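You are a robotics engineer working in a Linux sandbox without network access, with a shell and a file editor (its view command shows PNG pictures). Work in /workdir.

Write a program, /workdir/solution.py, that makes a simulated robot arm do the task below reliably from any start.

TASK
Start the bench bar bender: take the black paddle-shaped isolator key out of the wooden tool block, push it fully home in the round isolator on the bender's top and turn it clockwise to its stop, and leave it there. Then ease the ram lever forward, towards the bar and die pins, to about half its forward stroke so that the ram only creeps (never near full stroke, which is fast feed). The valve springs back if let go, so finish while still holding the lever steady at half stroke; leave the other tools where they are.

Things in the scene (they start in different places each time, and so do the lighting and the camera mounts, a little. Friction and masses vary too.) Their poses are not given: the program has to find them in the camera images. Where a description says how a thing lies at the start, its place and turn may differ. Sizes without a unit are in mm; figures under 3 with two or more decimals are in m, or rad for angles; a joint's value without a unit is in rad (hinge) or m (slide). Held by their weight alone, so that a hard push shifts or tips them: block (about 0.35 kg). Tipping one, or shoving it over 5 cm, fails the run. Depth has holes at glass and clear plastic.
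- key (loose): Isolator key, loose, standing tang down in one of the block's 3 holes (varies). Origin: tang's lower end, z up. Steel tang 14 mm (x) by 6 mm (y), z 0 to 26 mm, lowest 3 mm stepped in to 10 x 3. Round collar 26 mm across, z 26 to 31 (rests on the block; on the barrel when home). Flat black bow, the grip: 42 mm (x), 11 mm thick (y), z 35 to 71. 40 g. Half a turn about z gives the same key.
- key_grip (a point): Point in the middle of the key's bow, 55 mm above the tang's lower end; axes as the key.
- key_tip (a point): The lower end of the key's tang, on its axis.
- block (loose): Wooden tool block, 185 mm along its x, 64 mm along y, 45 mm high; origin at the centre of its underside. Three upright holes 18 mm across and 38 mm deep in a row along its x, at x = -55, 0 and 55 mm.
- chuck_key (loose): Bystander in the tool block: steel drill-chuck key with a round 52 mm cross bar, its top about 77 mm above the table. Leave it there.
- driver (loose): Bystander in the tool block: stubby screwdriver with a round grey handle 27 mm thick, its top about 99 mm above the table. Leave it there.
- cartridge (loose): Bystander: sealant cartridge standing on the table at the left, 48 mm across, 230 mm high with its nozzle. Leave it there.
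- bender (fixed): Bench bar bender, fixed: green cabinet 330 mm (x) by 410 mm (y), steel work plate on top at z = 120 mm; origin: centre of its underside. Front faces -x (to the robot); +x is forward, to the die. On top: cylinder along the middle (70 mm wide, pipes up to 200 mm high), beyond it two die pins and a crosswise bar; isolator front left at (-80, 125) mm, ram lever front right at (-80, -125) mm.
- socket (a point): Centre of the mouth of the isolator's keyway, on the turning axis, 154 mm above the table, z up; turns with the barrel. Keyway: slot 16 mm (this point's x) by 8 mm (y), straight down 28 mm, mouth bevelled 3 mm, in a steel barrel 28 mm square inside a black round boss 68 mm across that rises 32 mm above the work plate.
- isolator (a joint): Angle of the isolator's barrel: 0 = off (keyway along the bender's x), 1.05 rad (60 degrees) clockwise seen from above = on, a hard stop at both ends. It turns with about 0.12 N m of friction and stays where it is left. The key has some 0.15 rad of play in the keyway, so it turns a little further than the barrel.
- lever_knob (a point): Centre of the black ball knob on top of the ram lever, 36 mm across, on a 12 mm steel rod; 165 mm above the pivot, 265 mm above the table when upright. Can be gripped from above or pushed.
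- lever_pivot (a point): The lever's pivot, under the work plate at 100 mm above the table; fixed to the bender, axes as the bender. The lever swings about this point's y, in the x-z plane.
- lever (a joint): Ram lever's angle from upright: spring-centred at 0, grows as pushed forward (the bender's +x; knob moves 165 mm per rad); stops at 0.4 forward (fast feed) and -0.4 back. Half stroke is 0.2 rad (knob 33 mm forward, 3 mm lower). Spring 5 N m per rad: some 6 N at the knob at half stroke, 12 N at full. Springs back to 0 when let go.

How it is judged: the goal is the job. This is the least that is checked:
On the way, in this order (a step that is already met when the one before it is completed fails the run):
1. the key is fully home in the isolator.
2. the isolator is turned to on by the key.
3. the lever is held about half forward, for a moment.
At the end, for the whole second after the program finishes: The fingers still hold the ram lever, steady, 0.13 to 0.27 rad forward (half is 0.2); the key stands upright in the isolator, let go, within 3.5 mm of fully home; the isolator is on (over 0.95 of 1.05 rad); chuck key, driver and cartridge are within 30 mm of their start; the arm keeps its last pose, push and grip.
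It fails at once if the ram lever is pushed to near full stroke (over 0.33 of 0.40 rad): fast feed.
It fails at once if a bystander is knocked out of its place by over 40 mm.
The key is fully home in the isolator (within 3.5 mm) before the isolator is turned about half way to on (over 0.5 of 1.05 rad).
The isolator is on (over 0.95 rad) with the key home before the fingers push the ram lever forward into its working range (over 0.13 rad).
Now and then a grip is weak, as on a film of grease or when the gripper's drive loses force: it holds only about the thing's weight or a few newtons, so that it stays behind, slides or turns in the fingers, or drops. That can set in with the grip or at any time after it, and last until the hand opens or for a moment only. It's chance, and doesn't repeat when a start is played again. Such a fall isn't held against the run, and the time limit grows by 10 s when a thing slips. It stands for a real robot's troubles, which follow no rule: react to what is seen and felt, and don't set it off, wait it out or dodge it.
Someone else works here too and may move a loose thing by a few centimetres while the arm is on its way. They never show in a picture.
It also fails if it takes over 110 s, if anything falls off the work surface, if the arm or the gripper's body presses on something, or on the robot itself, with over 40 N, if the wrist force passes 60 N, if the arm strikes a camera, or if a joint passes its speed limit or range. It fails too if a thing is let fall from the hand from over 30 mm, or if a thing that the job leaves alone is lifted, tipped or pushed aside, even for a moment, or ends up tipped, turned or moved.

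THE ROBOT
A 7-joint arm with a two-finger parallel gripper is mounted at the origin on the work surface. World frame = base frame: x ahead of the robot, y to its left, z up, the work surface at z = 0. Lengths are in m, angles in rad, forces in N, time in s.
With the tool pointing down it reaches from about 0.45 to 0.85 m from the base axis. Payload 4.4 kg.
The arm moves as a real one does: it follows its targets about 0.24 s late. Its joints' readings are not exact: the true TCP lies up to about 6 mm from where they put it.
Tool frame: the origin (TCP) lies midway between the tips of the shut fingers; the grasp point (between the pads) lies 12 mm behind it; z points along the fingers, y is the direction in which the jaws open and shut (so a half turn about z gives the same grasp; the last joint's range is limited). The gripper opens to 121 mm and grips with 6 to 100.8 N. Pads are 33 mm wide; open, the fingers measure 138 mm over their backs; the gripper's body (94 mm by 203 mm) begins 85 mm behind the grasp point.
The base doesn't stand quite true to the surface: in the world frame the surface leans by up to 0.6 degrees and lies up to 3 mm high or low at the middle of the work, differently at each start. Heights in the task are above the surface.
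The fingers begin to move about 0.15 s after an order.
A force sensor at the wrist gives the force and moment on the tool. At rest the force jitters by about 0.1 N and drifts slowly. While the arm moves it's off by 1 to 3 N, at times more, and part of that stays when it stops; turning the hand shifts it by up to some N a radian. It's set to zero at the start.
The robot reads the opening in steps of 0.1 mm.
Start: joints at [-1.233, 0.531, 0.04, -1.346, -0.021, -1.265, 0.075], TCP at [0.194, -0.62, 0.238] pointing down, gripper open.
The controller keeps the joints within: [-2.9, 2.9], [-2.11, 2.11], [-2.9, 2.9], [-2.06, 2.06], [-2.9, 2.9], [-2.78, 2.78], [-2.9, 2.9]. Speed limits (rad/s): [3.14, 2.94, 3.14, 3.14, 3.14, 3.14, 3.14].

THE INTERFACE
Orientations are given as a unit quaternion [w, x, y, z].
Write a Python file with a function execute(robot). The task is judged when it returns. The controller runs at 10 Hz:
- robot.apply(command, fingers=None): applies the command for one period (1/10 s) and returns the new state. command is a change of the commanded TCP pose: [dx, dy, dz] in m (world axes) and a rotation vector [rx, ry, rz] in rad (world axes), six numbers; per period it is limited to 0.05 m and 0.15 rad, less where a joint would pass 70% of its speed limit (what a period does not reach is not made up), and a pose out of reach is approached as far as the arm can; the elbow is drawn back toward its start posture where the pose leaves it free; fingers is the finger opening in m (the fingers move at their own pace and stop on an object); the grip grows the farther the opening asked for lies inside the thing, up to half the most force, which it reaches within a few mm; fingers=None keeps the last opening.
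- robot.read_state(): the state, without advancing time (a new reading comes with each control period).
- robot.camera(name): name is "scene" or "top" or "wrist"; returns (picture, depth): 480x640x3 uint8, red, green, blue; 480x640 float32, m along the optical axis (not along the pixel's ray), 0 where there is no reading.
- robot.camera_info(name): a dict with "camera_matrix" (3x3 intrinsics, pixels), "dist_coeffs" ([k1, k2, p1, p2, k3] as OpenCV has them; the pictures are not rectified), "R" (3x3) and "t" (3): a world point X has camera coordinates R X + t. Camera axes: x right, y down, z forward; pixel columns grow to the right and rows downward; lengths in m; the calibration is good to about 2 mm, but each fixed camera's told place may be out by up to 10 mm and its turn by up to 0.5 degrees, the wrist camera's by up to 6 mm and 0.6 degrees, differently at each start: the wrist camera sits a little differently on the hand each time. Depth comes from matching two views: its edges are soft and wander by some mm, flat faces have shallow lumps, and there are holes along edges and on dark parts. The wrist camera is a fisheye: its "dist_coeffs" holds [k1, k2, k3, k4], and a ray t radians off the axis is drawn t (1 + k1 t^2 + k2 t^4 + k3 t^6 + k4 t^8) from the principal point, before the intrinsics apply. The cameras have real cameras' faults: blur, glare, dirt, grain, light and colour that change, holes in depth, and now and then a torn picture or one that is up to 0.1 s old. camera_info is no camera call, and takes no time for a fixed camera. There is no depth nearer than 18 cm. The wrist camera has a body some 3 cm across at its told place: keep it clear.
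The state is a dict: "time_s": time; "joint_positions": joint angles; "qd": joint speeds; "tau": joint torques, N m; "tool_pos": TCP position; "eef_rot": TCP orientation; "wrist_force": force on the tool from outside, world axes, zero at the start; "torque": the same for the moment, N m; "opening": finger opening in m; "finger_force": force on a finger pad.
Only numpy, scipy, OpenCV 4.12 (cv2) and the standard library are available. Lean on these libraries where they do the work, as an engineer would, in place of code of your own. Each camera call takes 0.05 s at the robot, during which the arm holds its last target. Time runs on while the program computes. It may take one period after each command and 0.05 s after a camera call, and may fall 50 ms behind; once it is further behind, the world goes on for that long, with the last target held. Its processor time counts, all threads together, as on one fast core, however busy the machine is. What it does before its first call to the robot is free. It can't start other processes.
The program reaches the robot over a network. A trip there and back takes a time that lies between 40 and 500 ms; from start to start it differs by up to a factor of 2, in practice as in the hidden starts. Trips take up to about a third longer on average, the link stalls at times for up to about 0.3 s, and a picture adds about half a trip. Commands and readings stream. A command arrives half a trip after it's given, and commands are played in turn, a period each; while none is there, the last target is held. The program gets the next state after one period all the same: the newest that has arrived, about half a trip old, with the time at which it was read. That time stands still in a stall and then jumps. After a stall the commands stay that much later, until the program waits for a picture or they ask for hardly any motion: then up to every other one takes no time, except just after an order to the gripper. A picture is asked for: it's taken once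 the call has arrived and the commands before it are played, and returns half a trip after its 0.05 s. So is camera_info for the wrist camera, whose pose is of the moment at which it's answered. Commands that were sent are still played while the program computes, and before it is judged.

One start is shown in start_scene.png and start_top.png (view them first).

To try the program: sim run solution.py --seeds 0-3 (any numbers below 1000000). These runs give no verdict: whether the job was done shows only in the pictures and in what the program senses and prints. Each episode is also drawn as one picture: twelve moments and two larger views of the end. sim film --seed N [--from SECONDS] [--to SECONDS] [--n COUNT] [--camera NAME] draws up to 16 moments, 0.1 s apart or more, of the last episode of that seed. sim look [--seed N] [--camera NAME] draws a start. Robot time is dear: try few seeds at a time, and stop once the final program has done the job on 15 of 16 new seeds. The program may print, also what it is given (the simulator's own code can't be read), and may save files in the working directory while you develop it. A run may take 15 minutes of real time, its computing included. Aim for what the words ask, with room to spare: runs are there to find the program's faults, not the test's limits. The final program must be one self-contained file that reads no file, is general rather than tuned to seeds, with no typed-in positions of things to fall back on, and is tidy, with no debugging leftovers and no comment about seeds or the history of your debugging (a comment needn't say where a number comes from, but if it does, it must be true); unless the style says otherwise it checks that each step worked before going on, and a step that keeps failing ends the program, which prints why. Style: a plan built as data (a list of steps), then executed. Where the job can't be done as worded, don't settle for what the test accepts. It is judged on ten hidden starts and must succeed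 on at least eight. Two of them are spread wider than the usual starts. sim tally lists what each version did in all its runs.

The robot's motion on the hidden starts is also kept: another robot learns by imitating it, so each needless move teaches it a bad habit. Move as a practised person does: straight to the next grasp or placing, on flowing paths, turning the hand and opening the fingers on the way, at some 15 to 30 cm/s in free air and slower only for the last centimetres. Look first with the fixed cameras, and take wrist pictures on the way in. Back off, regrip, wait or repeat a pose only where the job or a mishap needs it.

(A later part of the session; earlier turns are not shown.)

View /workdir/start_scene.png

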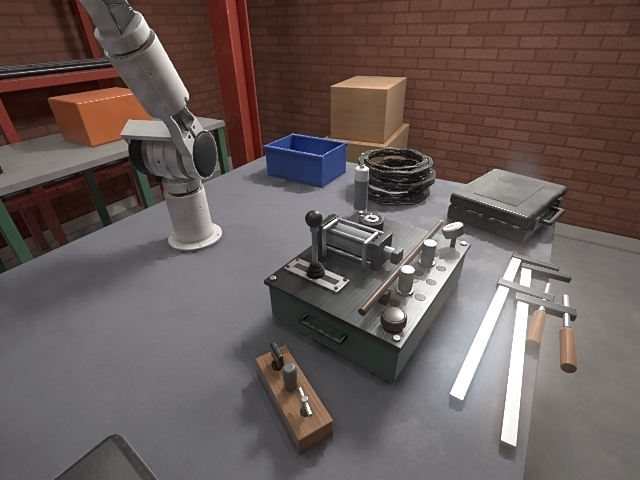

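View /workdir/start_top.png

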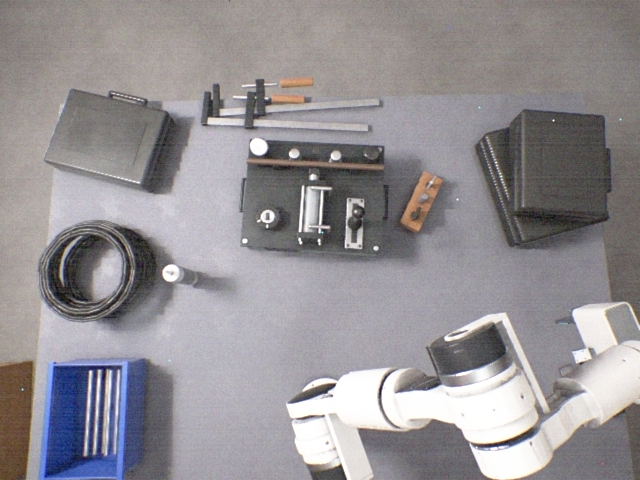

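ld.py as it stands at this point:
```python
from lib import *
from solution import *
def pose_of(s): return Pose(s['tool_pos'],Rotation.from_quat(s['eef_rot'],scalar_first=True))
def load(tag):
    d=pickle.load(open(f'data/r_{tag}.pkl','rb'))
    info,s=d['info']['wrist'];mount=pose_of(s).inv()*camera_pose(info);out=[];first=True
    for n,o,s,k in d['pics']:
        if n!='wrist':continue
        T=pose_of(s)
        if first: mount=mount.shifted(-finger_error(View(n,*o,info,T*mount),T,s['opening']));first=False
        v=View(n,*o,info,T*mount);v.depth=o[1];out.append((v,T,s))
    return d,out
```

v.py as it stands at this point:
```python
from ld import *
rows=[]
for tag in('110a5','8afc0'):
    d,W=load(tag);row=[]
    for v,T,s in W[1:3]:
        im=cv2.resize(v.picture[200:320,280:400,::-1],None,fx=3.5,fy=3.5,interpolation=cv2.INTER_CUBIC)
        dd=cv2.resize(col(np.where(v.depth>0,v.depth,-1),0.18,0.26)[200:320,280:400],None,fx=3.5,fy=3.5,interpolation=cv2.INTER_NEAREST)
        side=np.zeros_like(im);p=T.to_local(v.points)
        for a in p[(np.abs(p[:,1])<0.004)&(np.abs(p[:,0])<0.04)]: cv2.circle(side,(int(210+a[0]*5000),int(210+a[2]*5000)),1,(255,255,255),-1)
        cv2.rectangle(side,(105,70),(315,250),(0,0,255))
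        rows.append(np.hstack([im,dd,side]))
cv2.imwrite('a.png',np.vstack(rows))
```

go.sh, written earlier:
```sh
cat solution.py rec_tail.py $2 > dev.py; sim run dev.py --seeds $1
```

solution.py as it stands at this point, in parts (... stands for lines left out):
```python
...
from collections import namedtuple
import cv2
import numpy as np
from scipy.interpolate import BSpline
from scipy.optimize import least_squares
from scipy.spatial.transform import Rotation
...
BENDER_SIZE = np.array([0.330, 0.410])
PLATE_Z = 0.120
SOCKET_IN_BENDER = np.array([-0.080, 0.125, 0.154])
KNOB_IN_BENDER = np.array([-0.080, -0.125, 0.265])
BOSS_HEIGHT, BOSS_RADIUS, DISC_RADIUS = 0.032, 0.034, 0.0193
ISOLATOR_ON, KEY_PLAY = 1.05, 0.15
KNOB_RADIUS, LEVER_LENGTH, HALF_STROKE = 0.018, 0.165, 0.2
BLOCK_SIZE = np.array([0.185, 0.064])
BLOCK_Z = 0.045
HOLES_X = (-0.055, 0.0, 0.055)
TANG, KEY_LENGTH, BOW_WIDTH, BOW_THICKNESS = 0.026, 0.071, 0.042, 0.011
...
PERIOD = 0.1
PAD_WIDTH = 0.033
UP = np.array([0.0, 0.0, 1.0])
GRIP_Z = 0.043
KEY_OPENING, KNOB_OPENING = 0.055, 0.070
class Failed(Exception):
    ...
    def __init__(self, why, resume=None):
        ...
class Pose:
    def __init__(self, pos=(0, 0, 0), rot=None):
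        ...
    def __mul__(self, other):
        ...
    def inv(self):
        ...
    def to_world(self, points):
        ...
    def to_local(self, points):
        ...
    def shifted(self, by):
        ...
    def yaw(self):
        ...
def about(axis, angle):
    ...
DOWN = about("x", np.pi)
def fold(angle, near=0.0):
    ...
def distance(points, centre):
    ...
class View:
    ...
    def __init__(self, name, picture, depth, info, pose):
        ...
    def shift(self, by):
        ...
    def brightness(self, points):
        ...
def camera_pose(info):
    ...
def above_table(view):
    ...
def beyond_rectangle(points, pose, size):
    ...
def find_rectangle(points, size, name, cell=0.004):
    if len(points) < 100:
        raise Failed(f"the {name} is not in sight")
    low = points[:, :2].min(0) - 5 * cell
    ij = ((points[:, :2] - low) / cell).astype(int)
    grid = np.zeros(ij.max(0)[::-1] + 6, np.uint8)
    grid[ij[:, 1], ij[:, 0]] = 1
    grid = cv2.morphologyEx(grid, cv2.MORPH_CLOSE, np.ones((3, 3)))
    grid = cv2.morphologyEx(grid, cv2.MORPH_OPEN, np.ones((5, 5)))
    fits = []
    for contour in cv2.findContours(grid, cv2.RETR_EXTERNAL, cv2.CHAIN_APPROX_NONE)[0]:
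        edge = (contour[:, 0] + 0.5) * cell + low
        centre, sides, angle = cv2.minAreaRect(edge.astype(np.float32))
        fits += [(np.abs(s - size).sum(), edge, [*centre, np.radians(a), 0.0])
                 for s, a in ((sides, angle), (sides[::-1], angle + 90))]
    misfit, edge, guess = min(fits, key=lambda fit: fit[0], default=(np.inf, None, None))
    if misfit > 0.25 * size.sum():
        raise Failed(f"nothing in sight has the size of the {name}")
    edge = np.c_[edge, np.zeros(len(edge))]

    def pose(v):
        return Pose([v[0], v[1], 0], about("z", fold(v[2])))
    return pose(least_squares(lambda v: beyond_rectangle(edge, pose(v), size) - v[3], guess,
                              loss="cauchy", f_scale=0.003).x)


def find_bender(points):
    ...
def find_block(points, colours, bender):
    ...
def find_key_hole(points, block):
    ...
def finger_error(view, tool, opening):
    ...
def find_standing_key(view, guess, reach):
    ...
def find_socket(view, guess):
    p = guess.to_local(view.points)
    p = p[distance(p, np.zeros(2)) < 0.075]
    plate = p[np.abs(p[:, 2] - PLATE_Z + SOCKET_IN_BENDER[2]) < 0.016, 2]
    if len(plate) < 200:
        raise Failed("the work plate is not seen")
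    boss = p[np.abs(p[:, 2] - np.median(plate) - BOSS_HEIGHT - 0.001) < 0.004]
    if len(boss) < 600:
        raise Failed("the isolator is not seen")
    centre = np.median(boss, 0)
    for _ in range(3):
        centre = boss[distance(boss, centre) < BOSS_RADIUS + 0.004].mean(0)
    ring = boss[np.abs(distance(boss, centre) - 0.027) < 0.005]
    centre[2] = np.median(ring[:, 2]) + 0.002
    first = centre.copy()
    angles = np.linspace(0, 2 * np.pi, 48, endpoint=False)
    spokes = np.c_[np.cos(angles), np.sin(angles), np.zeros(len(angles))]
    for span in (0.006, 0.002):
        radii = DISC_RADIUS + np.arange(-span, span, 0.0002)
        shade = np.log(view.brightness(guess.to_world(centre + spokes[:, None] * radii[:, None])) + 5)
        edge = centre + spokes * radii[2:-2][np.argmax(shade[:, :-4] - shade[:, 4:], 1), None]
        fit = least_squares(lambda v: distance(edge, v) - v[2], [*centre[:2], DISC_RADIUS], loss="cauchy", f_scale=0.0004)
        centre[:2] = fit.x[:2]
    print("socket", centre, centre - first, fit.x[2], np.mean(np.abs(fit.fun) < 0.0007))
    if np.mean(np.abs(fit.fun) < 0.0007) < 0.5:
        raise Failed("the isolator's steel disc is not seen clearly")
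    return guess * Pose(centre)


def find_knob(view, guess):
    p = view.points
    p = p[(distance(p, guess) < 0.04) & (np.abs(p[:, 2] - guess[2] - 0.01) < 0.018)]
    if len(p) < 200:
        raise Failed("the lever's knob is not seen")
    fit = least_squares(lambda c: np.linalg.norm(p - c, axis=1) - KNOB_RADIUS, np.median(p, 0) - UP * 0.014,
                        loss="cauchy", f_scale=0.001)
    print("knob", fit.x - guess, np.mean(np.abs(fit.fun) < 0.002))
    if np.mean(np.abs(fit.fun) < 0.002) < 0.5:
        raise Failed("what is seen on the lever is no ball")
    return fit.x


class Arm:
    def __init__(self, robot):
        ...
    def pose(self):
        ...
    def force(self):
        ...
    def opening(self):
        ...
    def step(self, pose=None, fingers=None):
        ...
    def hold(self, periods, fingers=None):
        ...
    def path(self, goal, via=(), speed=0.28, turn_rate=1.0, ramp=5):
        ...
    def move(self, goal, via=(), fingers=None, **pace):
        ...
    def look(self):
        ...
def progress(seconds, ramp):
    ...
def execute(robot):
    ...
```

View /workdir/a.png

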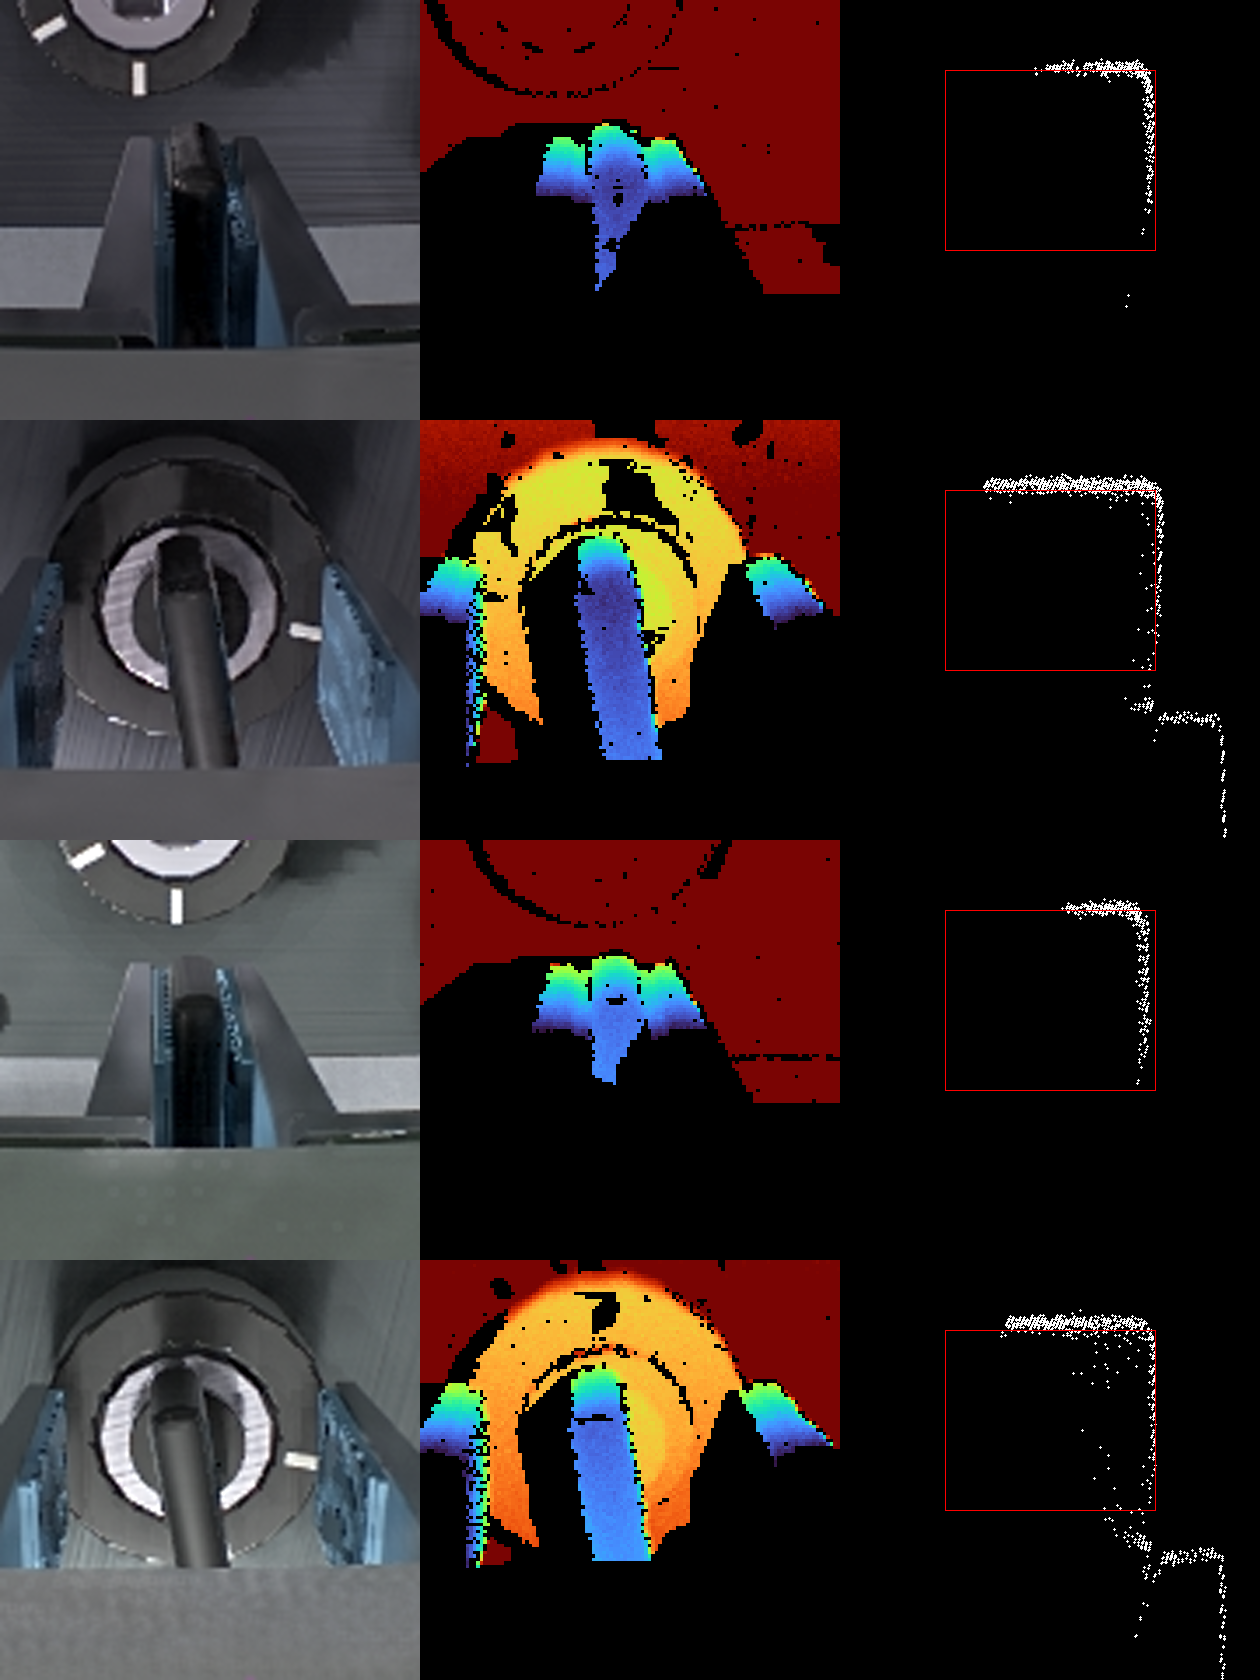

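```bash
cd /workdir; cp solution.py v1.py; cat > solution.py <<'E'
"""Start the bar bender: key from the block into the isolator, turn it on, ease the ram lever to half stroke.

The job is the list PLAN at the end of the file. Every step checks its own result; one that fails names a
remedy (REMEDIES), which is a list of steps too. Lengths are in m, angles in rad, forces in N.
"""
from collections import Counter, namedtuple

import cv2
import numpy as np
from scipy.interpolate import BSpline
from scipy.optimize import least_squares
from scipy.spatial.transform import Rotation

# The things
BENDER_SIZE, PLATE_Z = np.array([0.330, 0.410]), 0.120
SOCKET_IN_BENDER = np.array([-0.080, 0.125, 0.154])
KNOB_IN_BENDER = np.array([-0.080, -0.125, 0.265])
BOSS_HEIGHT, BOSS_RADIUS, DISC_RADIUS = 0.032, 0.034, 0.0197
ISOLATOR_ON, KEY_PLAY = 1.05, 0.15
KNOB_RADIUS, LEVER_LENGTH, HALF_STROKE = 0.018, 0.165, 0.2
BLOCK_SIZE, BLOCK_Z, HOLES_X = np.array([0.185, 0.064]), 0.045, (-0.055, 0.0, 0.055)
TANG, KEY_LENGTH, BOW_WIDTH, BOW_THICKNESS = 0.026, 0.071, 0.042, 0.011

# The robot
PERIOD = 0.1
PAD_WIDTH, PAD_DEPTH = 0.033, 0.012
SHOULDER, HAND_LENGTH = np.array([0.0, 0.0, 0.287]), 0.376
WRIST_REACH = (0.50, 0.89)    # nearest and farthest that the wrist is sent from the shoulder

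# The way of working
GRIP_Z = 0.043                # the fingertips' height above the key's tip
KEY_OPENING, KNOB_OPENING = 0.055, 0.070
FIRM_GRIP = 25.0              # half of what a sound grip gives
WIND_UP = 0.12                # the hand turns this far past the isolator's stop, against the give of the pads
TRIES = 4

UP = np.array([0.0, 0.0, 1.0])


class Failed(Exception):
    """A step did not work. `remedy` is a key of REMEDIES; without one the step is tried again."""

    def __init__(self, why, remedy=None):
        super().__init__(why)
        self.remedy = remedy


# ---------------------------------------------------------------- geometry

class Pose:
    """A rigid frame: a position and a scipy Rotation."""

    def __init__(self, pos=(0, 0, 0), rot=None):
        self.pos = np.array(pos, float)
        self.rot = Rotation.identity() if rot is None else rot

    def __mul__(self, other):
        return Pose(self.to_world(other.pos), self.rot * other.rot)

    def inv(self):
        return Pose(self.to_local(np.zeros(3)), self.rot.inv())

    def to_world(self, points):
        return np.asarray(points) @ self.rot.as_matrix().T + self.pos

    def to_local(self, points):
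        return (np.asarray(points) - self.pos) @ self.rot.as_matrix()

    def shifted(self, by):
        return Pose(self.pos + by, self.rot)

    def swung(self, pivot, axis, angle):
        """This frame, turned about one axis of the frame `pivot`."""
        return pivot * Pose(rot=about(axis, angle)) * pivot.inv() * self

    @property
    def yaw(self):
        x = self.rot.apply([1, 0, 0])
        return np.arctan2(x[1], x[0])


def about(axis, angle):
    return Rotation.from_euler(axis, angle)


DOWN = about("x", np.pi)


def fold(angle):
    """The same heading up to half turns, within a quarter turn of zero."""
    return (angle + np.pi / 2) % np.pi - np.pi / 2


def distance(points, centre=(0, 0)):
    """Horizontal distance."""
    return np.linalg.norm(points[..., :2] - centre[:2], axis=-1)


def outside_box(points, half_size):
    """Signed distance from a box about the origin."""
    beyond = np.abs(points) - half_size
    return np.linalg.norm(np.maximum(beyond, 0), axis=-1) + np.minimum(beyond.max(-1), 0)


def in_reach(hand):
    return WRIST_REACH[0] < np.linalg.norm(hand.to_world([0, 0, -HAND_LENGTH]) - SHOULDER) < WRIST_REACH[1]


# ---------------------------------------------------------------- seeing

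class View:
    """One picture with its depth as world points."""
    rays = {}

    def __init__(self, name, picture, depth, info, pose):
        self.picture, self.pose = picture, pose
        self.matrix, self.distortion = np.array(info["camera_matrix"], float), np.array(info["dist_coeffs"], float)
        if name not in self.rays:
            pixels = np.stack(np.meshgrid(np.arange(640.0), np.arange(480.0)), -1).reshape(-1, 1, 2)
            undistort = cv2.fisheye.undistortPoints if name == "wrist" else cv2.undistortPoints
            flat = undistort(pixels, self.matrix, self.distortion).reshape(480, 640, 2)
            self.rays[name] = np.dstack([flat, np.ones((480, 640))])
        seen = (depth > 0) & (depth < (0.6 if name == "wrist" else 1.6))
        self.points = pose.to_world(self.rays[name][seen] * depth[seen][:, None])
        self.colours = picture[seen]

    def shift(self, by):
        self.points, self.pose = self.points + by, self.pose.shifted(by)

    def brightness(self, grid):
        """Grey values of a wrist picture at a 2-D array of world points."""
        local = self.pose.to_local(grid.reshape(1, -1, 3))
        pixels = cv2.fisheye.projectPoints(local, np.zeros(3), np.zeros(3), self.matrix, self.distortion)[0]
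        grey = cv2.cvtColor(self.picture, cv2.COLOR_RGB2GRAY).astype(np.float32)
        return cv2.remap(grey, pixels.reshape(*grid.shape[:2], 2).astype(np.float32), None, cv2.INTER_LINEAR)


def camera_pose(info):
    return Pose(info["t"], Rotation.from_matrix(info["R"])).inv()


def above_table(view):
    """The work area's points, with z measured from the table, and their colours."""
    p = view.points
    keep = (p[:, 0] > 0.15) & (distance(p) < 1.0) & (np.abs(p[:, 2] - 0.13) < 0.17)
    p = p[keep]
    sample = p[::15]
    terms, plane = np.c_[sample[:, :2], np.ones(len(sample))], np.zeros(3)
    for band in (0.03, 0.015, 0.008, 0.005):
        near = np.abs(sample[:, 2] - terms @ plane) < band
        plane = np.linalg.lstsq(terms[near], sample[near, 2], rcond=None)[0]
    p[:, 2] -= p[:, :2] @ plane[:2] + plane[2]
    return p, view.colours[keep].astype(np.float32)


def patches(points, cell, thinnest):
    """Split points into patches that hang together seen from above; drop parts under `thinnest` cells wide.

    Yields each patch's points and its outline.
    """
    if len(points) == 0:
        return
    low = points[:, :2].min(0) - 5 * cell
    i, j = ((points[:, :2] - low) / cell).astype(int).T
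    grid = np.zeros((j.max() + 6, i.max() + 6), np.uint8)
    grid[j, i] = 1
    grid = cv2.morphologyEx(grid, cv2.MORPH_CLOSE, np.ones((3, 3)))
    grid = cv2.morphologyEx(grid, cv2.MORPH_OPEN, np.ones((thinnest, thinnest)))
    labels = cv2.connectedComponents(grid)[1]
    label_of_point = labels[j, i]
    for contour in cv2.findContours(grid, cv2.RETR_EXTERNAL, cv2.CHAIN_APPROX_NONE)[0]:
        outline = contour[:, 0]
        yield points[label_of_point == labels[outline[0, 1], outline[0, 0]]], (outline + 0.5) * cell + low


def find_rectangle(points, size, name):
    """Pose on the table of the patch that is most like a rectangle of this size."""
    fits = []
    for _, outline in patches(points, 0.004, 5):
        centre, sides, angle = cv2.minAreaRect(outline.astype(np.float32))
        fits += [(np.abs(s - size).sum(), outline, [*centre, np.radians(a), 0.0])
                 for s, a in ((sides, angle), (sides[::-1], angle + 90))]
    misfit, outline, guess = min(fits, key=lambda fit: fit[0], default=(np.inf, None, None))
    if misfit > 0.25 * size.sum():
        raise Failed(f"nothing in sight has the size of the {name}")
    outline = np.c_[outline, np.zeros(len(outline))]

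    def pose(v):
        return Pose([v[0], v[1], 0], about("z", fold(v[2])))

    return pose(least_squares(lambda v: outside_box(pose(v).to_local(outline)[:, :2], size / 2) - v[3], guess,
                              loss="cauchy", f_scale=0.003).x)


def find_bender(points):
    bender = find_rectangle(points[points[:, 2] > PLATE_Z - 0.015], BENDER_SIZE, "bender")
    if np.sum(np.linalg.norm(points - bender.to_world(KNOB_IN_BENDER), axis=1) < 0.035) < 10:
        raise Failed("there is no ram lever on what was taken for the bender")
    return bender


def find_block(points, colours, bender):
    redness = (colours[:, 0] - colours[:, 2]) / (colours[:, 0] + colours[:, 2] + 10)
    wood = (redness > np.median(redness) + 0.08) & (np.abs(points[:, 2] - BLOCK_Z) < 0.015)
    tools = (points[:, 2] > 0.055) & (points[:, 2] < 0.105)
    points = points[wood | tools]
    off_bender = outside_box(bender.to_local(points)[:, :2], BENDER_SIZE / 2) > 0.005
    return find_rectangle(points[off_bender], BLOCK_SIZE, "block")


def find_key_in_block(points, block):
    """Rough pose of the key, which stands taller than the chuck key and less tall than the driver."""
    p = block.to_local(points[(points[:, 2] > 0.06) & (points[:, 2] < 0.11)])
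    tools = [p[(np.abs(p[:, 0] - x) < 0.02) & (np.abs(p[:, 1]) < 0.025), 2] for x in HOLES_X]
    if min(map(len, tools)) < 5:
        raise Failed("one of the block's holes looks empty")
    middle = np.argsort([np.percentile(z, 90) for z in tools])[1]
    return block * Pose([HOLES_X[middle], 0, BLOCK_Z - TANG])


def finger_error(view, hand, opening):
    """How far the fingertips appear from where they are, in the tool frame: the wrist camera's mounting error."""
    p = hand.to_local(view.points)
    p = p[(np.abs(p[:, 0] - PAD_WIDTH / 2) < 0.011) & (p[:, 2] < 0.012) & (p[:, 2] > -0.035)]
    errors = []
    for side in (-1, 1):
        finger = p[np.abs(side * p[:, 1] - opening / 2 - 0.005) < 0.015]
        if len(finger) < 50:
            raise Failed("the fingers are not seen in the wrist picture")
        x = np.median(finger[finger[:, 0] > np.percentile(finger[:, 0], 90) - 0.003, 0])
        face = finger[np.abs(finger[:, 0] - x) <= 0.001]
        errors.append([x - PAD_WIDTH / 2, np.percentile(face[:, 1], [5, 95]).mean(), np.percentile(face[:, 2], 98)])
    return np.mean(errors, 0)


def find_standing_key(view, guess, radius, proud=0.0):
    """Pose of the upright key within `radius` of `guess`, its collar at most `proud` above its seat; or None."""
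    p = guess.to_local(view.points)
    p = p[(distance(p) < radius + 0.03) & (np.abs(p[:, 2] - 0.05) < 0.045 + proud)]
    seat = p[np.abs(p[:, 2] - TANG) < 0.014, 2]
    if len(seat) < 200:
        return None
    seated_top = np.median(seat) - TANG + KEY_LENGTH
    for bow, _ in patches(p[p[:, 2] > seated_top - 0.005], 0.0015, 3):
        if len(bow) < 80 or not -0.004 < np.median(bow[:, 2]) - seated_top < 0.004 + proud:
            continue
        along = np.linalg.eigh(np.cov(bow[:, :2].T))[1][:, 1]
        top = Pose(np.median(bow, 0), about("z", fold(np.arctan2(along[1], along[0]))))
        low, high = np.percentile(top.to_local(bow)[:, :2], [1, 99], axis=0)
        if np.all(np.abs(high - low - [BOW_WIDTH - 0.002, BOW_THICKNESS - 0.001]) < [0.007, 0.004]):
            return guess * top * Pose([*(low + high) / 2, -KEY_LENGTH])
    return None


def find_held_key(view, hand, held):
    """The key's pose in the tool frame, from the top and the front edge of the bow between the pads."""
    p = hand.to_local(view.points)
    p = p[(np.abs(p[:, 1]) < 0.003) & (np.abs(p[:, 0]) < 0.045) & (np.abs(p[:, 2] + 0.01) < 0.04)]
    if len(p) < 40:
        raise Failed("the key is not seen between the fingers")
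    half = np.array([BOW_WIDTH / 2, 0.018])
    bow = held * Pose([0, 0, KEY_LENGTH - half[1]])
    p = bow.to_local(p)

    def slip(v):
        return Pose([v[0], 0, v[1]], about("y", v[2]))

    def misfit(v):
        q = slip(v).to_local(p)[:, ::2] - half
        return np.r_[q.max(1), 0.02 * v[2]]

    corner = np.percentile(p[:, ::2], 90, axis=0) - half
    fit = min((least_squares(misfit, [*corner, turn], loss="cauchy", f_scale=0.0007) for turn in (0, -0.4, 0.4)),
              key=lambda f: f.cost)
    print("held", fit.x, len(p), np.mean(np.abs(fit.fun) < 0.0015))#D
    if np.mean(np.abs(fit.fun) < 0.0015) < 0.6:
        raise Failed("the key is not seen clearly between the fingers")
    return bow * slip(fit.x) * Pose([0, 0, half[1] - KEY_LENGTH])


def find_socket(view, guess):
    """The keyway's mouth: roughly from the boss's depth, then finely from the rim of its bright steel disc."""
    p = guess.to_local(view.points)
    p = p[distance(p) < 0.075]
    plate = p[np.abs(p[:, 2] + SOCKET_IN_BENDER[2] - PLATE_Z) < 0.018, 2]
    if len(plate) < 200:
        raise Failed("the work plate is not seen")
    boss = p[np.abs(p[:, 2] - np.median(plate) - BOSS_HEIGHT - 0.001) < 0.004]
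    if len(boss) < 400:
        raise Failed("the isolator is not seen")
    centre = np.median(boss, 0)
    for _ in range(3):
        centre = boss[distance(boss, centre) < BOSS_RADIUS + 0.004].mean(0)
    rim = boss[distance(boss, centre) > DISC_RADIUS + 0.003]
    centre[2] = np.median(rim[:, 2]) + SOCKET_IN_BENDER[2] - PLATE_Z - BOSS_HEIGHT
    first = centre.copy()#D
    angles = np.linspace(0, 2 * np.pi, 48, endpoint=False)
    spokes = np.c_[np.cos(angles), np.sin(angles), np.zeros(len(angles))]
    for span in (0.008, 0.004, 0.002):
        radii = DISC_RADIUS + np.arange(-span, span, 0.0002)
        shade = np.log(view.brightness(guess.to_world(centre + spokes[:, None] * radii[:, None])) + 5)
        edge = centre + spokes * radii[2:-2][np.argmax(shade[:, :-4] - shade[:, 4:], 1), None]
        fit = least_squares(lambda c: distance(edge, c) - DISC_RADIUS, centre[:2], loss="cauchy", f_scale=0.0005)
        centre[:2] = fit.x
    print("socket", centre, centre - first, np.mean(np.abs(fit.fun) < 0.0008))#D
    if np.mean(np.abs(fit.fun) < 0.0008) < 0.55:
        raise Failed("the isolator's steel disc is not seen clearly")
    return guess * Pose(centre)


def find_knob(view, guess):
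    p = view.points
    p = p[(distance(p, guess) < 0.04) & (np.abs(p[:, 2] - guess[2] - 0.01) < 0.018)]
    if len(p) < 100:
        raise Failed("the lever's knob is not seen")
    fit = least_squares(lambda c: np.linalg.norm(p - c, axis=1) - KNOB_RADIUS, np.median(p, 0) - UP * 0.014,
                        loss="cauchy", f_scale=0.001)
    print("knob", fit.x - guess, len(p), np.mean(np.abs(fit.fun) < 0.002))#D
    if np.mean(np.abs(fit.fun) < 0.002) < 0.5:
        raise Failed("what is seen on the lever is no ball")
    return fit.x


# ---------------------------------------------------------------- moving

def progress(seconds, ramp):
    """Share of the way done after each period: `seconds` at full pace, eased in and out over `ramp` periods."""
    periods = int(np.ceil(seconds / PERIOD)) + ramp
    middle = np.arange(periods) + 0.5
    pace = np.sin(np.minimum(1, np.minimum(middle, periods - middle) / ramp) * np.pi / 2) ** 2
    return np.cumsum(pace) / pace.sum()


def path(start, goal, via=(), speed=0.28, ramp=5):
    """A pose for each period on a smooth curve that cuts the corners `via`; the hand turns on the way."""
    corners = np.array([start.pos, *via, goal.pos])
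    degree = min(2, len(corners) - 1)
    knots = np.r_[np.zeros(degree), np.linspace(0, 1, len(corners) - degree + 1), np.ones(degree)]
    curve = BSpline(knots, corners, degree)(np.linspace(0, 1, 200))
    along = np.r_[0, np.cumsum(np.linalg.norm(np.diff(curve, axis=0), axis=1))]
    turn = (goal.rot * start.rot.inv()).as_rotvec()
    return [Pose([np.interp(u * along[-1], along, c) for c in curve.T], Rotation.from_rotvec(turn * u) * start.rot)
            for u in progress(max(along[-1] / speed, np.linalg.norm(turn) / 0.9), ramp)]


class Arm:
    """The robot, commanded in whole poses."""

    def __init__(self, robot):
        self.robot = robot
        self.state = robot.read_state()
        self.target = self.pose
        self.wrist_info = self.mount = None

    @property
    def pose(self):
        return Pose(self.state["tool_pos"], Rotation.from_quat(self.state["eef_rot"], scalar_first=True))

    @property
    def force(self):
        return np.array(self.state["wrist_force"], float)

    @property
    def opening(self):
        return self.state["opening"]

    @property
    def firm(self):
        return self.state["finger_force"] > FIRM_GRIP

    @property
    def lag(self):
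        """How far the last reading is from the target: in m, with a radian counting as 0.1 m."""
        off = self.target.inv() * self.pose
        return max(np.linalg.norm(off.pos), 0.1 * off.rot.magnitude())

    def step(self, pose=None, fingers=None):
        pose = pose or self.target
        command = np.r_[pose.pos - self.target.pos, (pose.rot * self.target.rot.inv()).as_rotvec()]
        self.state, self.target = self.robot.apply(command, fingers=fingers), pose

    def hold(self, periods, fingers=None):
        for _ in range(periods):
            self.step(fingers=fingers)

    def hold_until(self, done, most=16, fingers=None):
        for _ in range(most):
            if done():
                break
            self.step(fingers=fingers)
        return done()

    def move(self, goal, via=(), fingers=None, watch=None, **pace):
        """Move to `goal`; `watch` is called each period and may raise Failed."""
        for pose in path(self.target, goal, via, **pace):
            self.step(pose, fingers)
            if watch:
                watch()

    def grip(self, width):
        """Shut the fingers and tell whether they hold, firmly, a thing of this width."""
        self.hold_until(lambda: self.firm or self.opening < width / 2, 20, fingers=0.0)
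        return self.firm and abs(self.opening - width) < 0.003

    def let_go(self, opening):
        self.hold(3, opening)

    def overview(self):
        info = self.robot.camera_info("top")
        return above_table(View("top", *self.robot.camera("top"), info, camera_pose(info)))

    def look(self):
        """A wrist picture with the arm at rest. The first one also calibrates the camera on the fingertips."""
        for wait in (4, 2, 2):
            self.hold(wait)
            picture, depth = self.robot.camera("wrist")
            self.state = self.robot.read_state()
            print("look", self.state["time_s"], self.pose.pos - self.target.pos)#D
            if self.lag < 0.0018:
                break
        self.target = hand = self.pose
        if self.mount is not None:
            return View("wrist", picture, depth, self.wrist_info, hand * self.mount)
        self.wrist_info = self.robot.camera_info("wrist")
        view = View("wrist", picture, depth, self.wrist_info, camera_pose(self.wrist_info))
        view.shift(-hand.rot.apply(finger_error(view, hand, self.opening)))
        self.mount = hand.inv() * view.pose
        return view


# ---------------------------------------------------------------- the steps

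class Job:
    """The steps, and what is known of the scene so far."""

    def __init__(self, robot):
        self.arm = Arm(robot)
        self.bender = self.socket = self.key = None    # poses in the world
        self.held = None                               # the key's pose in the tool frame
        self.pivot = self.on_knob = None               # the lever's pivot, and the hand's pose on the upright lever

    def survey(self):
        points, colours = self.arm.overview()
        self.bender = find_bender(points)
        self.socket = self.bender * Pose(SOCKET_IN_BENDER)
        self.key = find_key_in_block(points, find_block(points, colours, self.bender))

    # The key, standing in the block or in the isolator

    def hand_on_key(self):
        """The grasp on the bow from above, leaning along the bow only as far as the arm's reach asks."""
        grasps = [self.key * Pose([0, 0, GRIP_Z], about("y", lean) * DOWN)
                  for lean in sorted(np.linspace(-0.4, 0.4, 17), key=abs)]
        return next(filter(in_reach, grasps), grasps[0])

    def hover_over_key(self, height):
        arm = self.arm
        hover = self.hand_on_key().shifted(self.key.rot.apply([-0.01, 0, height]))
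        far = distance(hover.pos, arm.target.pos)
        via = [np.r_[hover.pos[:2], max(hover.pos[2], min(arm.target.pos[2], hover.pos[2] + 0.1))]]
        if arm.target.pos[2] < hover.pos[2]:
            via = [np.r_[arm.target.pos[:2], hover.pos[2]]]
        elif far > 0.1 and self.bender.to_local(arm.target.pos)[1] > KNOB_IN_BENDER[1] - 0.1:
            via = [p for p in self.past_lever()[::-1]
                   if self.bender.to_local(p)[1] < self.bender.to_local(arm.target.pos)[1]] + via
        arm.move(hover, via, KEY_OPENING)
        return arm.look()

    def sight_key(self):
        """Reach to just above the key and measure it; if it has been moved out of view, look from higher up."""
        key = find_standing_key(self.hover_over_key(0.065), self.key, 0.07)
        if key is None:
            key = find_standing_key(self.hover_over_key(0.14), self.key, 0.13)
        if key is None:
            raise Failed("the key does not stand in the block")
        print("key", key.pos, key.pos - self.key.pos, key.yaw - self.key.yaw)#D
        self.key = key

    def sight_key_in_isolator(self):
        self.arm.let_go(KEY_OPENING)
        self.key = Pose(self.socket.pos - UP * TANG, about("z", (self.arm.target * self.held).yaw))
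        key = find_standing_key(self.hover_over_key(0.075), self.key, 0.02, proud=TANG)
        if key is None:
            raise Failed("the key does not stand in the isolator")
        self.key = key

    def grip_key(self, remedy):
        arm, hand = self.arm, self.hand_on_key()
        sideways = distance(hand.pos, arm.target.pos)
        via = [np.r_[hand.pos[:2], arm.target.pos[2]]] + [hand.pos + UP * 0.04] * bool(sideways > 0.02)
        arm.move(hand, via, speed=0.16, ramp=3)
        arm.hold(1)
        gripped = arm.grip(BOW_THICKNESS)
        self.held = arm.pose.inv() * self.key
        if not gripped:
            arm.let_go(KEY_OPENING)
            raise Failed("the fingers have no firm hold of the key", remedy)

    def past_lever(self):
        """Two corners of the way between block and isolator, which passes on the robot's side of the lever."""
        x = min(KNOB_IN_BENDER[0] - 0.085, np.mean(self.bender.to_local([self.key.pos, self.socket.pos])[:, 0]))
        return list(self.bender.to_world([[x, KNOB_IN_BENDER[1] - 0.07, 0.26], [x, KNOB_IN_BENDER[1] + 0.12, 0.26]]))

    def watch_key(self, remedy):
        if self.arm.opening < BOW_THICKNESS / 2:
            raise Failed("the key has slipped out of the fingers", remedy)

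    def hand_with_key(self, depth, back=0.0):
        """The hand's pose that puts the key's tip `depth` below the keyway's mouth and `back` short of it."""
        return self.socket * Pose([-back, 0, -depth]) * self.held.inv()

    def carry_key(self):
        arm = self.arm
        via = [np.r_[arm.target.pos[:2], 0.24], *self.past_lever()]
        arm.move(self.hand_with_key(-0.028, 0.04), via, watch=lambda: self.watch_key("fetch key"))

    def back_off(self):
        goal = self.hand_with_key(-0.028, 0.04)
        self.arm.move(goal, [np.r_[self.arm.target.pos[:2], goal.pos[2]]] * 2, speed=0.1, ramp=3)
        self.watch_key("regrip key")

    def sight_keyway(self):
        view = self.arm.look()
        self.watch_key("fetch key")
        self.socket = find_socket(view, self.socket)
        self.held = find_held_key(view, self.arm.pose, self.held)

    def tip_depth(self, hand):
        return -self.socket.to_local((hand * self.held).pos)[2]

    def enter_keyway(self):
        """Lead the tip through the bevel. The target stays close to the reading, which bounds the force."""
        arm, rest = self.arm, self.arm.force
        arm.move(self.hand_with_key(0.0), [self.hand_with_key(-0.022).pos, self.hand_with_key(-0.012).pos],
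                 speed=0.12, ramp=3)
        for _ in range(40):
            reached, asked = self.tip_depth(arm.pose), self.tip_depth(arm.target)
            self.watch_key("regrip key")
            if (arm.force - rest)[2] > 22:
                break
            if reached > 0.002:
                return
            arm.step(self.hand_with_key(min(asked + 0.0015, max(reached, 0.0) + 0.004)))
        raise Failed("the key's tang does not enter the keyway", "aim again")

    def push_home(self):
        """Slide the key down until its collar is felt on the barrel."""
        arm = self.arm

        def watch():
            if arm.force[2] > 25:
                arm.step(arm.target.shifted(UP * (arm.pose.pos - arm.target.pos)[2]))
                raise Failed("the key sticks in the keyway", "regrip key")

        arm.move(arm.target.shifted(-UP * (TANG - 0.001 - self.tip_depth(arm.target))),
                 watch=watch, speed=0.04, ramp=2)
        for _ in range(60):
            reached, asked = self.tip_depth(arm.pose), self.tip_depth(arm.target)
            if reached > TANG - 0.003 and arm.force[2] > 6 and asked - reached > 0.0005:
                break
            if reached > TANG + 0.004:
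                raise Failed("the key slides in the fingers", "regrip key")
            watch()
            arm.step(arm.target.shifted(-UP * np.clip(max(reached, TANG - 0.001) + 0.002 - asked, 0, 0.001)))
        else:
            raise Failed("the key does not go fully home", "regrip key")
        print("home", arm.state["time_s"], reached, arm.force, arm.pose.pos - arm.target.pos)#D

    def turn_key(self):
        """Turn about the key's own axis, pressing lightly, until the stop is felt."""
        arm = self.arm
        start = Pose(arm.pose.pos - UP * 0.0007, arm.target.rot)
        axis = Pose((start * self.held).pos)
        turned = self.socket.yaw - (start * self.held).yaw
        angle, rest = ISOLATOR_ON + KEY_PLAY + WIND_UP - turned, arm.state["torque"][2]
        for u in progress(abs(angle) / 1.1, 4):
            arm.step(start.swung(axis, "z", -angle * u))

        def at_stop():
            key_turn = self.socket.yaw - (arm.pose * self.held).yaw
            return (key_turn > ISOLATOR_ON + KEY_PLAY and arm.state["torque"][2] - rest > 0.3
                    and abs(arm.opening - BOW_THICKNESS) < 0.001)

        ok = arm.hold_until(at_stop)#D
        print("stop", arm.state["time_s"], arm.state["torque"], arm.force, self.socket.yaw - (arm.pose * self.held).yaw)#D
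        if not arm.hold_until(at_stop, 0):
            raise Failed("the isolator's stop is not felt", "regrip key")

    # The lever

    def sight_knob(self):
        """Let go, go over to the knob with the jaws along the lever's stroke, and measure it."""
        arm = self.arm
        guess = self.socket.to_world(KNOB_IN_BENDER - SOCKET_IN_BENDER)
        hover = Pose(guess + UP * 0.04, self.bender.rot * about("z", -np.pi / 2) * DOWN)
        if distance(hover.pos, arm.target.pos) > 0.05:
            arm.let_go(KNOB_OPENING)
            arm.move(hover, [np.r_[arm.target.pos[:2], hover.pos[2]], hover.pos + UP * 0.025])
        knob = find_knob(arm.look(), guess)
        self.pivot = Pose(knob - UP * LEVER_LENGTH, self.bender.rot)
        self.on_knob = Pose(knob - UP * PAD_DEPTH, hover.rot)

    def grip_knob(self):
        arm = self.arm
        arm.move(self.on_knob, speed=0.16, ramp=3)
        arm.hold(1)
        if not arm.grip(2 * KNOB_RADIUS):
            arm.let_go(KNOB_OPENING)
            arm.hold_until(lambda: arm.opening > KNOB_OPENING - 0.01)
            raise Failed("the fingers have no firm hold of the knob")

    def swing_lever(self, start, end):
        for u in progress(0.8, 4):
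            self.arm.step(self.on_knob.swung(self.pivot, "y", start + (end - start) * u))

    def ease_lever(self):
        """Hand and lever swing as one, so the knob stays put between the pads."""
        arm, rest = self.arm, self.arm.force
        self.swing_lever(0.0, HALF_STROKE)
        arm.hold_until(lambda: arm.lag < 0.002)
        arm.hold(3)
        x, _, z = self.pivot.to_local(arm.pose.to_world([0, 0, -PAD_DEPTH]))
        spring = -self.pivot.rot.inv().apply(arm.force - rest) @ [np.cos(HALF_STROKE), 0, -np.sin(HALF_STROKE)]
        print("lever", np.arctan2(x, z), spring, arm.opening, arm.state["finger_force"])#D
        if not arm.firm or abs(arm.opening - 2 * KNOB_RADIUS) > 0.004 or spring < 1.5:
            raise Failed("the knob has slipped in the fingers", "regrip knob")
        if abs(np.arctan2(x, z) - HALF_STROKE) > 0.03:
            raise Failed("the lever is not at half stroke", "regrip knob")

    def return_lever(self):
        arm = self.arm
        self.swing_lever(HALF_STROKE, 0.0)
        arm.hold(2)
        arm.let_go(KNOB_OPENING)
        arm.hold_until(lambda: arm.opening > KNOB_OPENING - 0.01)


# ---------------------------------------------------------------- the plan

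Step = namedtuple("Step", "name action arguments", defaults=[()])
Remedy = namedtuple("Remedy", "steps resume_at")

PLAN = [
    Step("survey the bench", Job.survey),
    Step("sight the key", Job.sight_key),
    Step("grip the key", Job.grip_key, ("fetch key",)),
    Step("carry the key", Job.carry_key),
    Step("sight the keyway", Job.sight_keyway),
    Step("enter the keyway", Job.enter_keyway),
    Step("push the key home", Job.push_home),
    Step("turn the key", Job.turn_key),
    Step("sight the knob", Job.sight_knob),
    Step("grip the knob", Job.grip_knob),
    Step("ease the lever", Job.ease_lever),
]

REMEDIES = {
    "fetch key": Remedy([], "sight the key"),
    "aim again": Remedy([Step("back off", Job.back_off)], "sight the keyway"),
    "regrip key": Remedy([Step("sight the key in the isolator", Job.sight_key_in_isolator),
                          Step("grip the key again", Job.grip_key, ("regrip key",))], "push the key home"),
    "regrip knob": Remedy([Step("return the lever", Job.return_lever)], "grip the knob"),
}


def execute(robot):
    job, steps, failures = Job(robot), list(PLAN), Counter()
    while steps:
        step = steps[0]
        try:
            step.action(job, *step.arguments)
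            steps.pop(0)
        except Failed as failure:
            failures[step.name] += 1
            print(f"{job.arm.state['time_s']:.1f} s, {step.name}: {failure}")
            if failures[step.name] >= TRIES:
                print(f"Giving up: '{step.name}' has failed {TRIES} times.")
                return
            if failure.remedy:
                remedy = REMEDIES[failure.remedy]
                steps = remedy.steps + PLAN[[s.name for s in PLAN].index(remedy.resume_at):]
    print("Done: the key is home and turned on, and the lever is held at half stroke.")
E
cat > v.py <<'E'
from ld import *
import time
for tag in('110a5','8afc0'):
    d,W=load(tag)
    v,T,s=W[0];t=time.process_time();k=find_standing_key(v,T*Pose([0.01,0,0.108],DOWN),0.07);print(k.pos,k.yaw,time.process_time()-t)
    v,T,s=W[1];t=time.process_time()
    print(find_held_key(v,T,Pose([0,0,GRIP_Z],DOWN).inv()).pos,time.process_time()-t)
    find_socket(v,T*Pose([0.04,0,0.065],DOWN));print(time.process_time()-t)
for k in range(6):
    d=pickle.load(open(f'data/g{k}.pkl','rb'));t=time.process_time()
    p,c=above_table(View('top',*d['top'][0],d['top'][1],camera_pose(d['top'][1])));b=find_bender(p);key=find_key_in_block(p,find_block(p,c,b));print(b.pos,b.yaw,key.pos,key.yaw,time.process_time()-t)
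# clearance of the carry path
rng=np.random.default_rng(0);worst=[]
for i in range(400):
    j=Job.__new__(Job);j.bender=Pose([rng.uniform(.54,.68),rng.uniform(0,.18),0],about('z',rng.uniform(-.3,.3)));j.socket=j.bender*Pose(SOCKET_IN_BENDER)
    j.key=Pose([rng.uniform(.35,.65),rng.uniform(-.5,-.18),.019],about('z',rng.uniform(-.6,.6)))
    if outside_box(j.bender.to_local(j.key.pos)[:2],BENDER_SIZE/2)<0.06: continue
    h=j.hand_on_key();j.held=h.inv()*j.key
    P=path(h,j.hand_with_key(-.028,.04),[np.r_[h.pos[:2],.24],*j.past_lever()])
    obs=j.bender.to_world([[-.08,-.125,z] for z in np.arange(.13,.27,.015)]);cyl=j.bender.to_world([[x,y,.2] for x in np.arange(-.135,.05,.02) for y in(-.06,-.03,0,.035)])
    def cl(o,q): 
        l=q.to_local(o);return min(outside_box(l-[0,0,-.15],[.047,.1015,.053]).min(),outside_box(l-[0,0,-.027],[.021,.025,.07]).min())
    worst.append([cl(obs,h)-.018,min(cl(obs,q) for q in P)-.018,min(cl(cyl,q) for q in P),min(np.linalg.norm(q.to_world([0,0,-HAND_LENGTH])-SHOULDER) for q in P),max(distance(q.pos,h.pos) for q in P if q.pos[2]<h.pos[2]+.03),max(distance(q.pos,h.pos) for q in P if q.pos[2]<.15)])
w=np.array(worst);print(w.min(0),w.max(0),w[np.argsort(w[:,1])[:6]])
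E
OMP_NUM_THREADS=1 python3 v.py
```

```text
[ 0.3768 -0.4069  0.0068] -0.22839327078191854 0.08917238600000132
held [-0.001   0.0005 -0.0057] 303 0.9605263157894737
[-0.0007 -0.      0.0425] 0.3450326419999996
socket [ 0.0005  0.0119 -0.0094] [-0.0004 -0.0003  0.    ] 1.0
0.3815664329999997
[ 0.5076 -0.2897  0.0137] 0.22410114919267085 0.01685187300000024
held [-0.0019  0.0004  0.0008] 268 0.9814126394052045
[-0.0019 -0.      0.0426] 0.056065366999998645
socket [ 0.0019  0.0021 -0.0073] [-0.0001  0.      0.    ] 1.0
0.09463506299999835
[0.6197 0.0516 0.    ] -0.20230837089101247 [ 0.615  -0.3332  0.019 ] -0.16527276968232663 1.8778754860000006
[0.6425 0.0846 0.    ] -0.16142236575194513 [ 0.4992 -0.2924  0.019 ] 0.17129987226089716 0.12951346100000194
[0.5656 0.0405 0.    ] 0.03702903411559766 [ 0.3744 -0.4176  0.019 ] -0.2479947655663448 1.2094875919999986
[0.5997 0.1456 0.    ] 0.17969558734065516 [ 0.4192 -0.3974  0.019 ] -0.08366087694852808 0.11617378400000078
[0.5893 0.0574 0.    ] -0.1592423088274364 [ 0.4304 -0.2125  0.019 ] -0.023919688680539956 0.13907532099999997
[0.6334 0.1155 0.    ] -0.09029073889850636 [ 0.4493 -0.4278  0.019 ] -0.37730320971308023 1.8986037399999987
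[ 0.0242  0.0192 -0.0004  0.4903  0.0001  0.0018] [0.4412 0.0982 0.0149 0.6345 0.001  0.0124] [[0.0242 0.0192 0.0006 0.5928 0.0002 0.0023]
 [0.1517 0.0232 0.0013 0.5007 0.0006 0.0075]
 [0.2732 0.0256 0.0017 0.5234 0.0007 0.0088]
 [0.1824 0.0282 0.0023 0.5381 0.0005 0.0073]
 [0.0328 0.0285 0.0017 0.5592 0.0002 0.003 ]
 [0.2107 0.0289 0.0022 0.5304 0.0006 0.0079]]
```

```bash
cd /workdir; python3 - <<'E'
s=open('solution.py').read()
s=s.replace("KNOB_IN_BENDER[0] - 0.085,","KNOB_IN_BENDER[0] - 0.095,").replace("[[x, KNOB_IN_BENDER[1] - 0.07, 0.26], [x, KNOB_IN_BENDER[1] + 0.12, 0.26]]","[[x, KNOB_IN_BENDER[1] - 0.07, 0.26], [x, SOCKET_IN_BENDER[1] - 0.03, 0.29]]")
open('solution.py','w').write(s)
E
OMP_NUM_THREADS=1 python3 v.py | tail -7;  sh go.sh 10-13
```

```text
[0.6334 0.1155 0.    ] -0.09029073889850636 [ 0.4493 -0.4278  0.019 ] -0.37730320971308023 0.1372910229999995
[0.0242 0.0193 0.0286 0.4891 0.0001 0.0017] [0.4412 0.1175 0.0455 0.6333 0.001  0.0124] [[0.0242 0.0193 0.03   0.593  0.0002 0.0024]
 [0.1517 0.022  0.0295 0.5058 0.0006 0.0076]
 [0.2732 0.0251 0.0303 0.5272 0.0007 0.0096]
 [0.1824 0.027  0.0304 0.5423 0.0006 0.008 ]
 [0.2107 0.0276 0.0303 0.5347 0.0006 0.0087]
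 [0.0328 0.0285 0.0298 0.5605 0.0002 0.0031]]
seed 10: ran (24.09 s, 1.44 s of it while the program computed)
  peaks (forces smoothed over 0.04 s; joint_speed as a share of its limit): {'wrist_N': 20.69, 'joint_speed': 0.32}
  printed:
    look 4.725 [-0.0002 -0.0002  0.0004]
    key [ 0.3599 -0.4174  0.0116] [ 0.0105 -0.0001 -0.0074] -0.05111456009781362
    look 11.2333 [ 0.0002 -0.0006  0.0005]
    socket [ 0.0032  0.0003 -0.0069] [-0.0004 -0.0004  0.    ] 1.0
    held [-0.0008  0.0006  0.0223] 107 0.9629629629629629
    home 14.125 0.02543290545370483 [-3.0972 -3.6229 12.7844] [0.0001 0.0001 0.0018]
    stop 16.1083 [-1.104   1.4734  0.3681] [-4.2269 -4.9348 15.6288] 1.2783635879921937
    look 19.0417 [ 0.0002  0.0012 -0.0008]
    knob [ 0.0015 -0.0023  0.0003] 1272 0.9952830188679245
    lever 0.1939514364255486 5.176618569473262 0.034768 50.400245413184166
    Done: the key is home and turned on, and the lever is held at half stroke.
    saved /workdir/data/r_4b591.pkl
seed 11: ran (22.29 s, 0.12 s of it while the program computed)
  peaks (forces smoothed over 0.04 s; joint_speed as a share of its limit): {'wrist_N': 21.42, 'joint_speed': 0.31}
  printed:
    look 3.0667 [-0.0009 -0.0001  0.0002]
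    key [ 0.5006 -0.3775  0.0091] [ 0.0144  0.0016 -0.0099] 0.020251438725897297
    look 9.5833 [ 0.0008 -0.0003  0.0005]
    socket [ 0.0089  0.0034 -0.0107] [-0.0001  0.      0.    ] 1.0
    held [-0.001   0.001  -0.0091] 330 0.9546827794561934
    home 12.4833 0.02574507018562633 [-1.948   0.4889 14.8656] [0.0002 0.0004 0.0017]
    stop 14.3917 [-0.5846  1.416   0.3865] [-5.4352 -1.7665 18.8364] 1.2638212146096979
    look 17.3333 [ 0.0002  0.0009 -0.0005]
    knob [ 0.001  -0.      0.0022] 1301 0.9969254419677172
    lever 0.19575619973821876 5.401243239547164 0.034768 50.39966829121113
    Done: the key is home and turned on, and the lever is held at half stroke.
    saved /workdir/data/r_6cbef.pkl
seed 12: ran (22.69 s, 0.46 s of it while the program computed)
  peaks (forces smoothed over 0.04 s; joint_speed as a share of its limit): {'wrist_N': 19.15, 'joint_speed': 0.31}
  printed:
    look 3.7667 [-0.0003 -0.0005  0.0004]
    key [ 0.4965 -0.2991  0.0146] [ 0.0034 -0.0047 -0.0044] 0.02468666858337487
    look 9.9083 [ 0.0003 -0.0002  0.0004]
    socket [ 0.0001 -0.0041 -0.0067] [ 0.0004 -0.0005  0.    ] 0.9791666666666666
    held [-0.0015  0.0004 -0.0118] 254 0.9607843137254902
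    home 12.8083 0.02592455805078299 [-2.5511 -2.2789 13.2122] [0.0001 0.0001 0.0014]
    stop 14.8 [-1.5931  0.9876  0.4646] [-4.3181 -4.6527 15.3921] 1.2829007655668176
    look 17.7083 [ 0.0001  0.0009 -0.0004]
    knob [ 0.0002 -0.0006  0.0025] 1239 0.9951573849878934
    lever 0.1957552018097033 5.473002869060475 0.034768 50.40002882480621
    Done: the key is home and turned on, and the lever is held at half stroke.
    saved /workdir/data/r_a5980.pkl
seed 13: ran (28.01 s, 0.53 s of it while the program computed)
  peaks (forces smoothed over 0.04 s; joint_speed as a share of its limit): {'wrist_N': 20.33, 'joint_speed': 0.31}
  printed:
    look 3.4917 [-0.0007 -0.0005  0.0009]
    key [ 0.3939 -0.2792  0.0153] [-0.0041 -0.0058 -0.0037] 0.07593690643213648
    look 9.5 [ 0.0007 -0.0003  0.0005]
    socket [-0.0108 -0.0081 -0.0034] [-0.0009 -0.0004  0.    ] 1.0
    held [-0.0021  0.0004  0.0009] 307 0.9675324675324676
    home 12.4833 0.026194373100814995 [-1.0416 -0.2498  9.5016] [0.0001 0.0004 0.0018]
    stop 14.4833 [-0.6723  1.9077  0.3895] [-6.2469 -1.8094 17.2565] 1.253959714363709
    look 17.5167 [ 0.0001  0.001  -0.0005]
    knob [ 0.003  -0.0017  0.0004] 893 0.9966405375139977
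    lever 0.19567813585056792 0.5642221571654842 0.034768 50.40018752217293
    20.9 s, ease the lever: the knob has slipped in the fingers
    lever 0.19634630621594687 3.2657726270734497 0.034768 50.40011487901211
    Done: the key is home and turned on, and the lever is held at half stroke.
    saved /workdir/data/r_66adc.pkl
seed 10 drawn, picture: /workdir/pics/film_15_10.png
seed 11 drawn, picture: /workdir/pics/film_15_11.png
seed 12 drawn, picture: /workdir/pics/film_15_12.png
seed 13 drawn, picture: /workdir/pics/film_15_13.png
4 run
```

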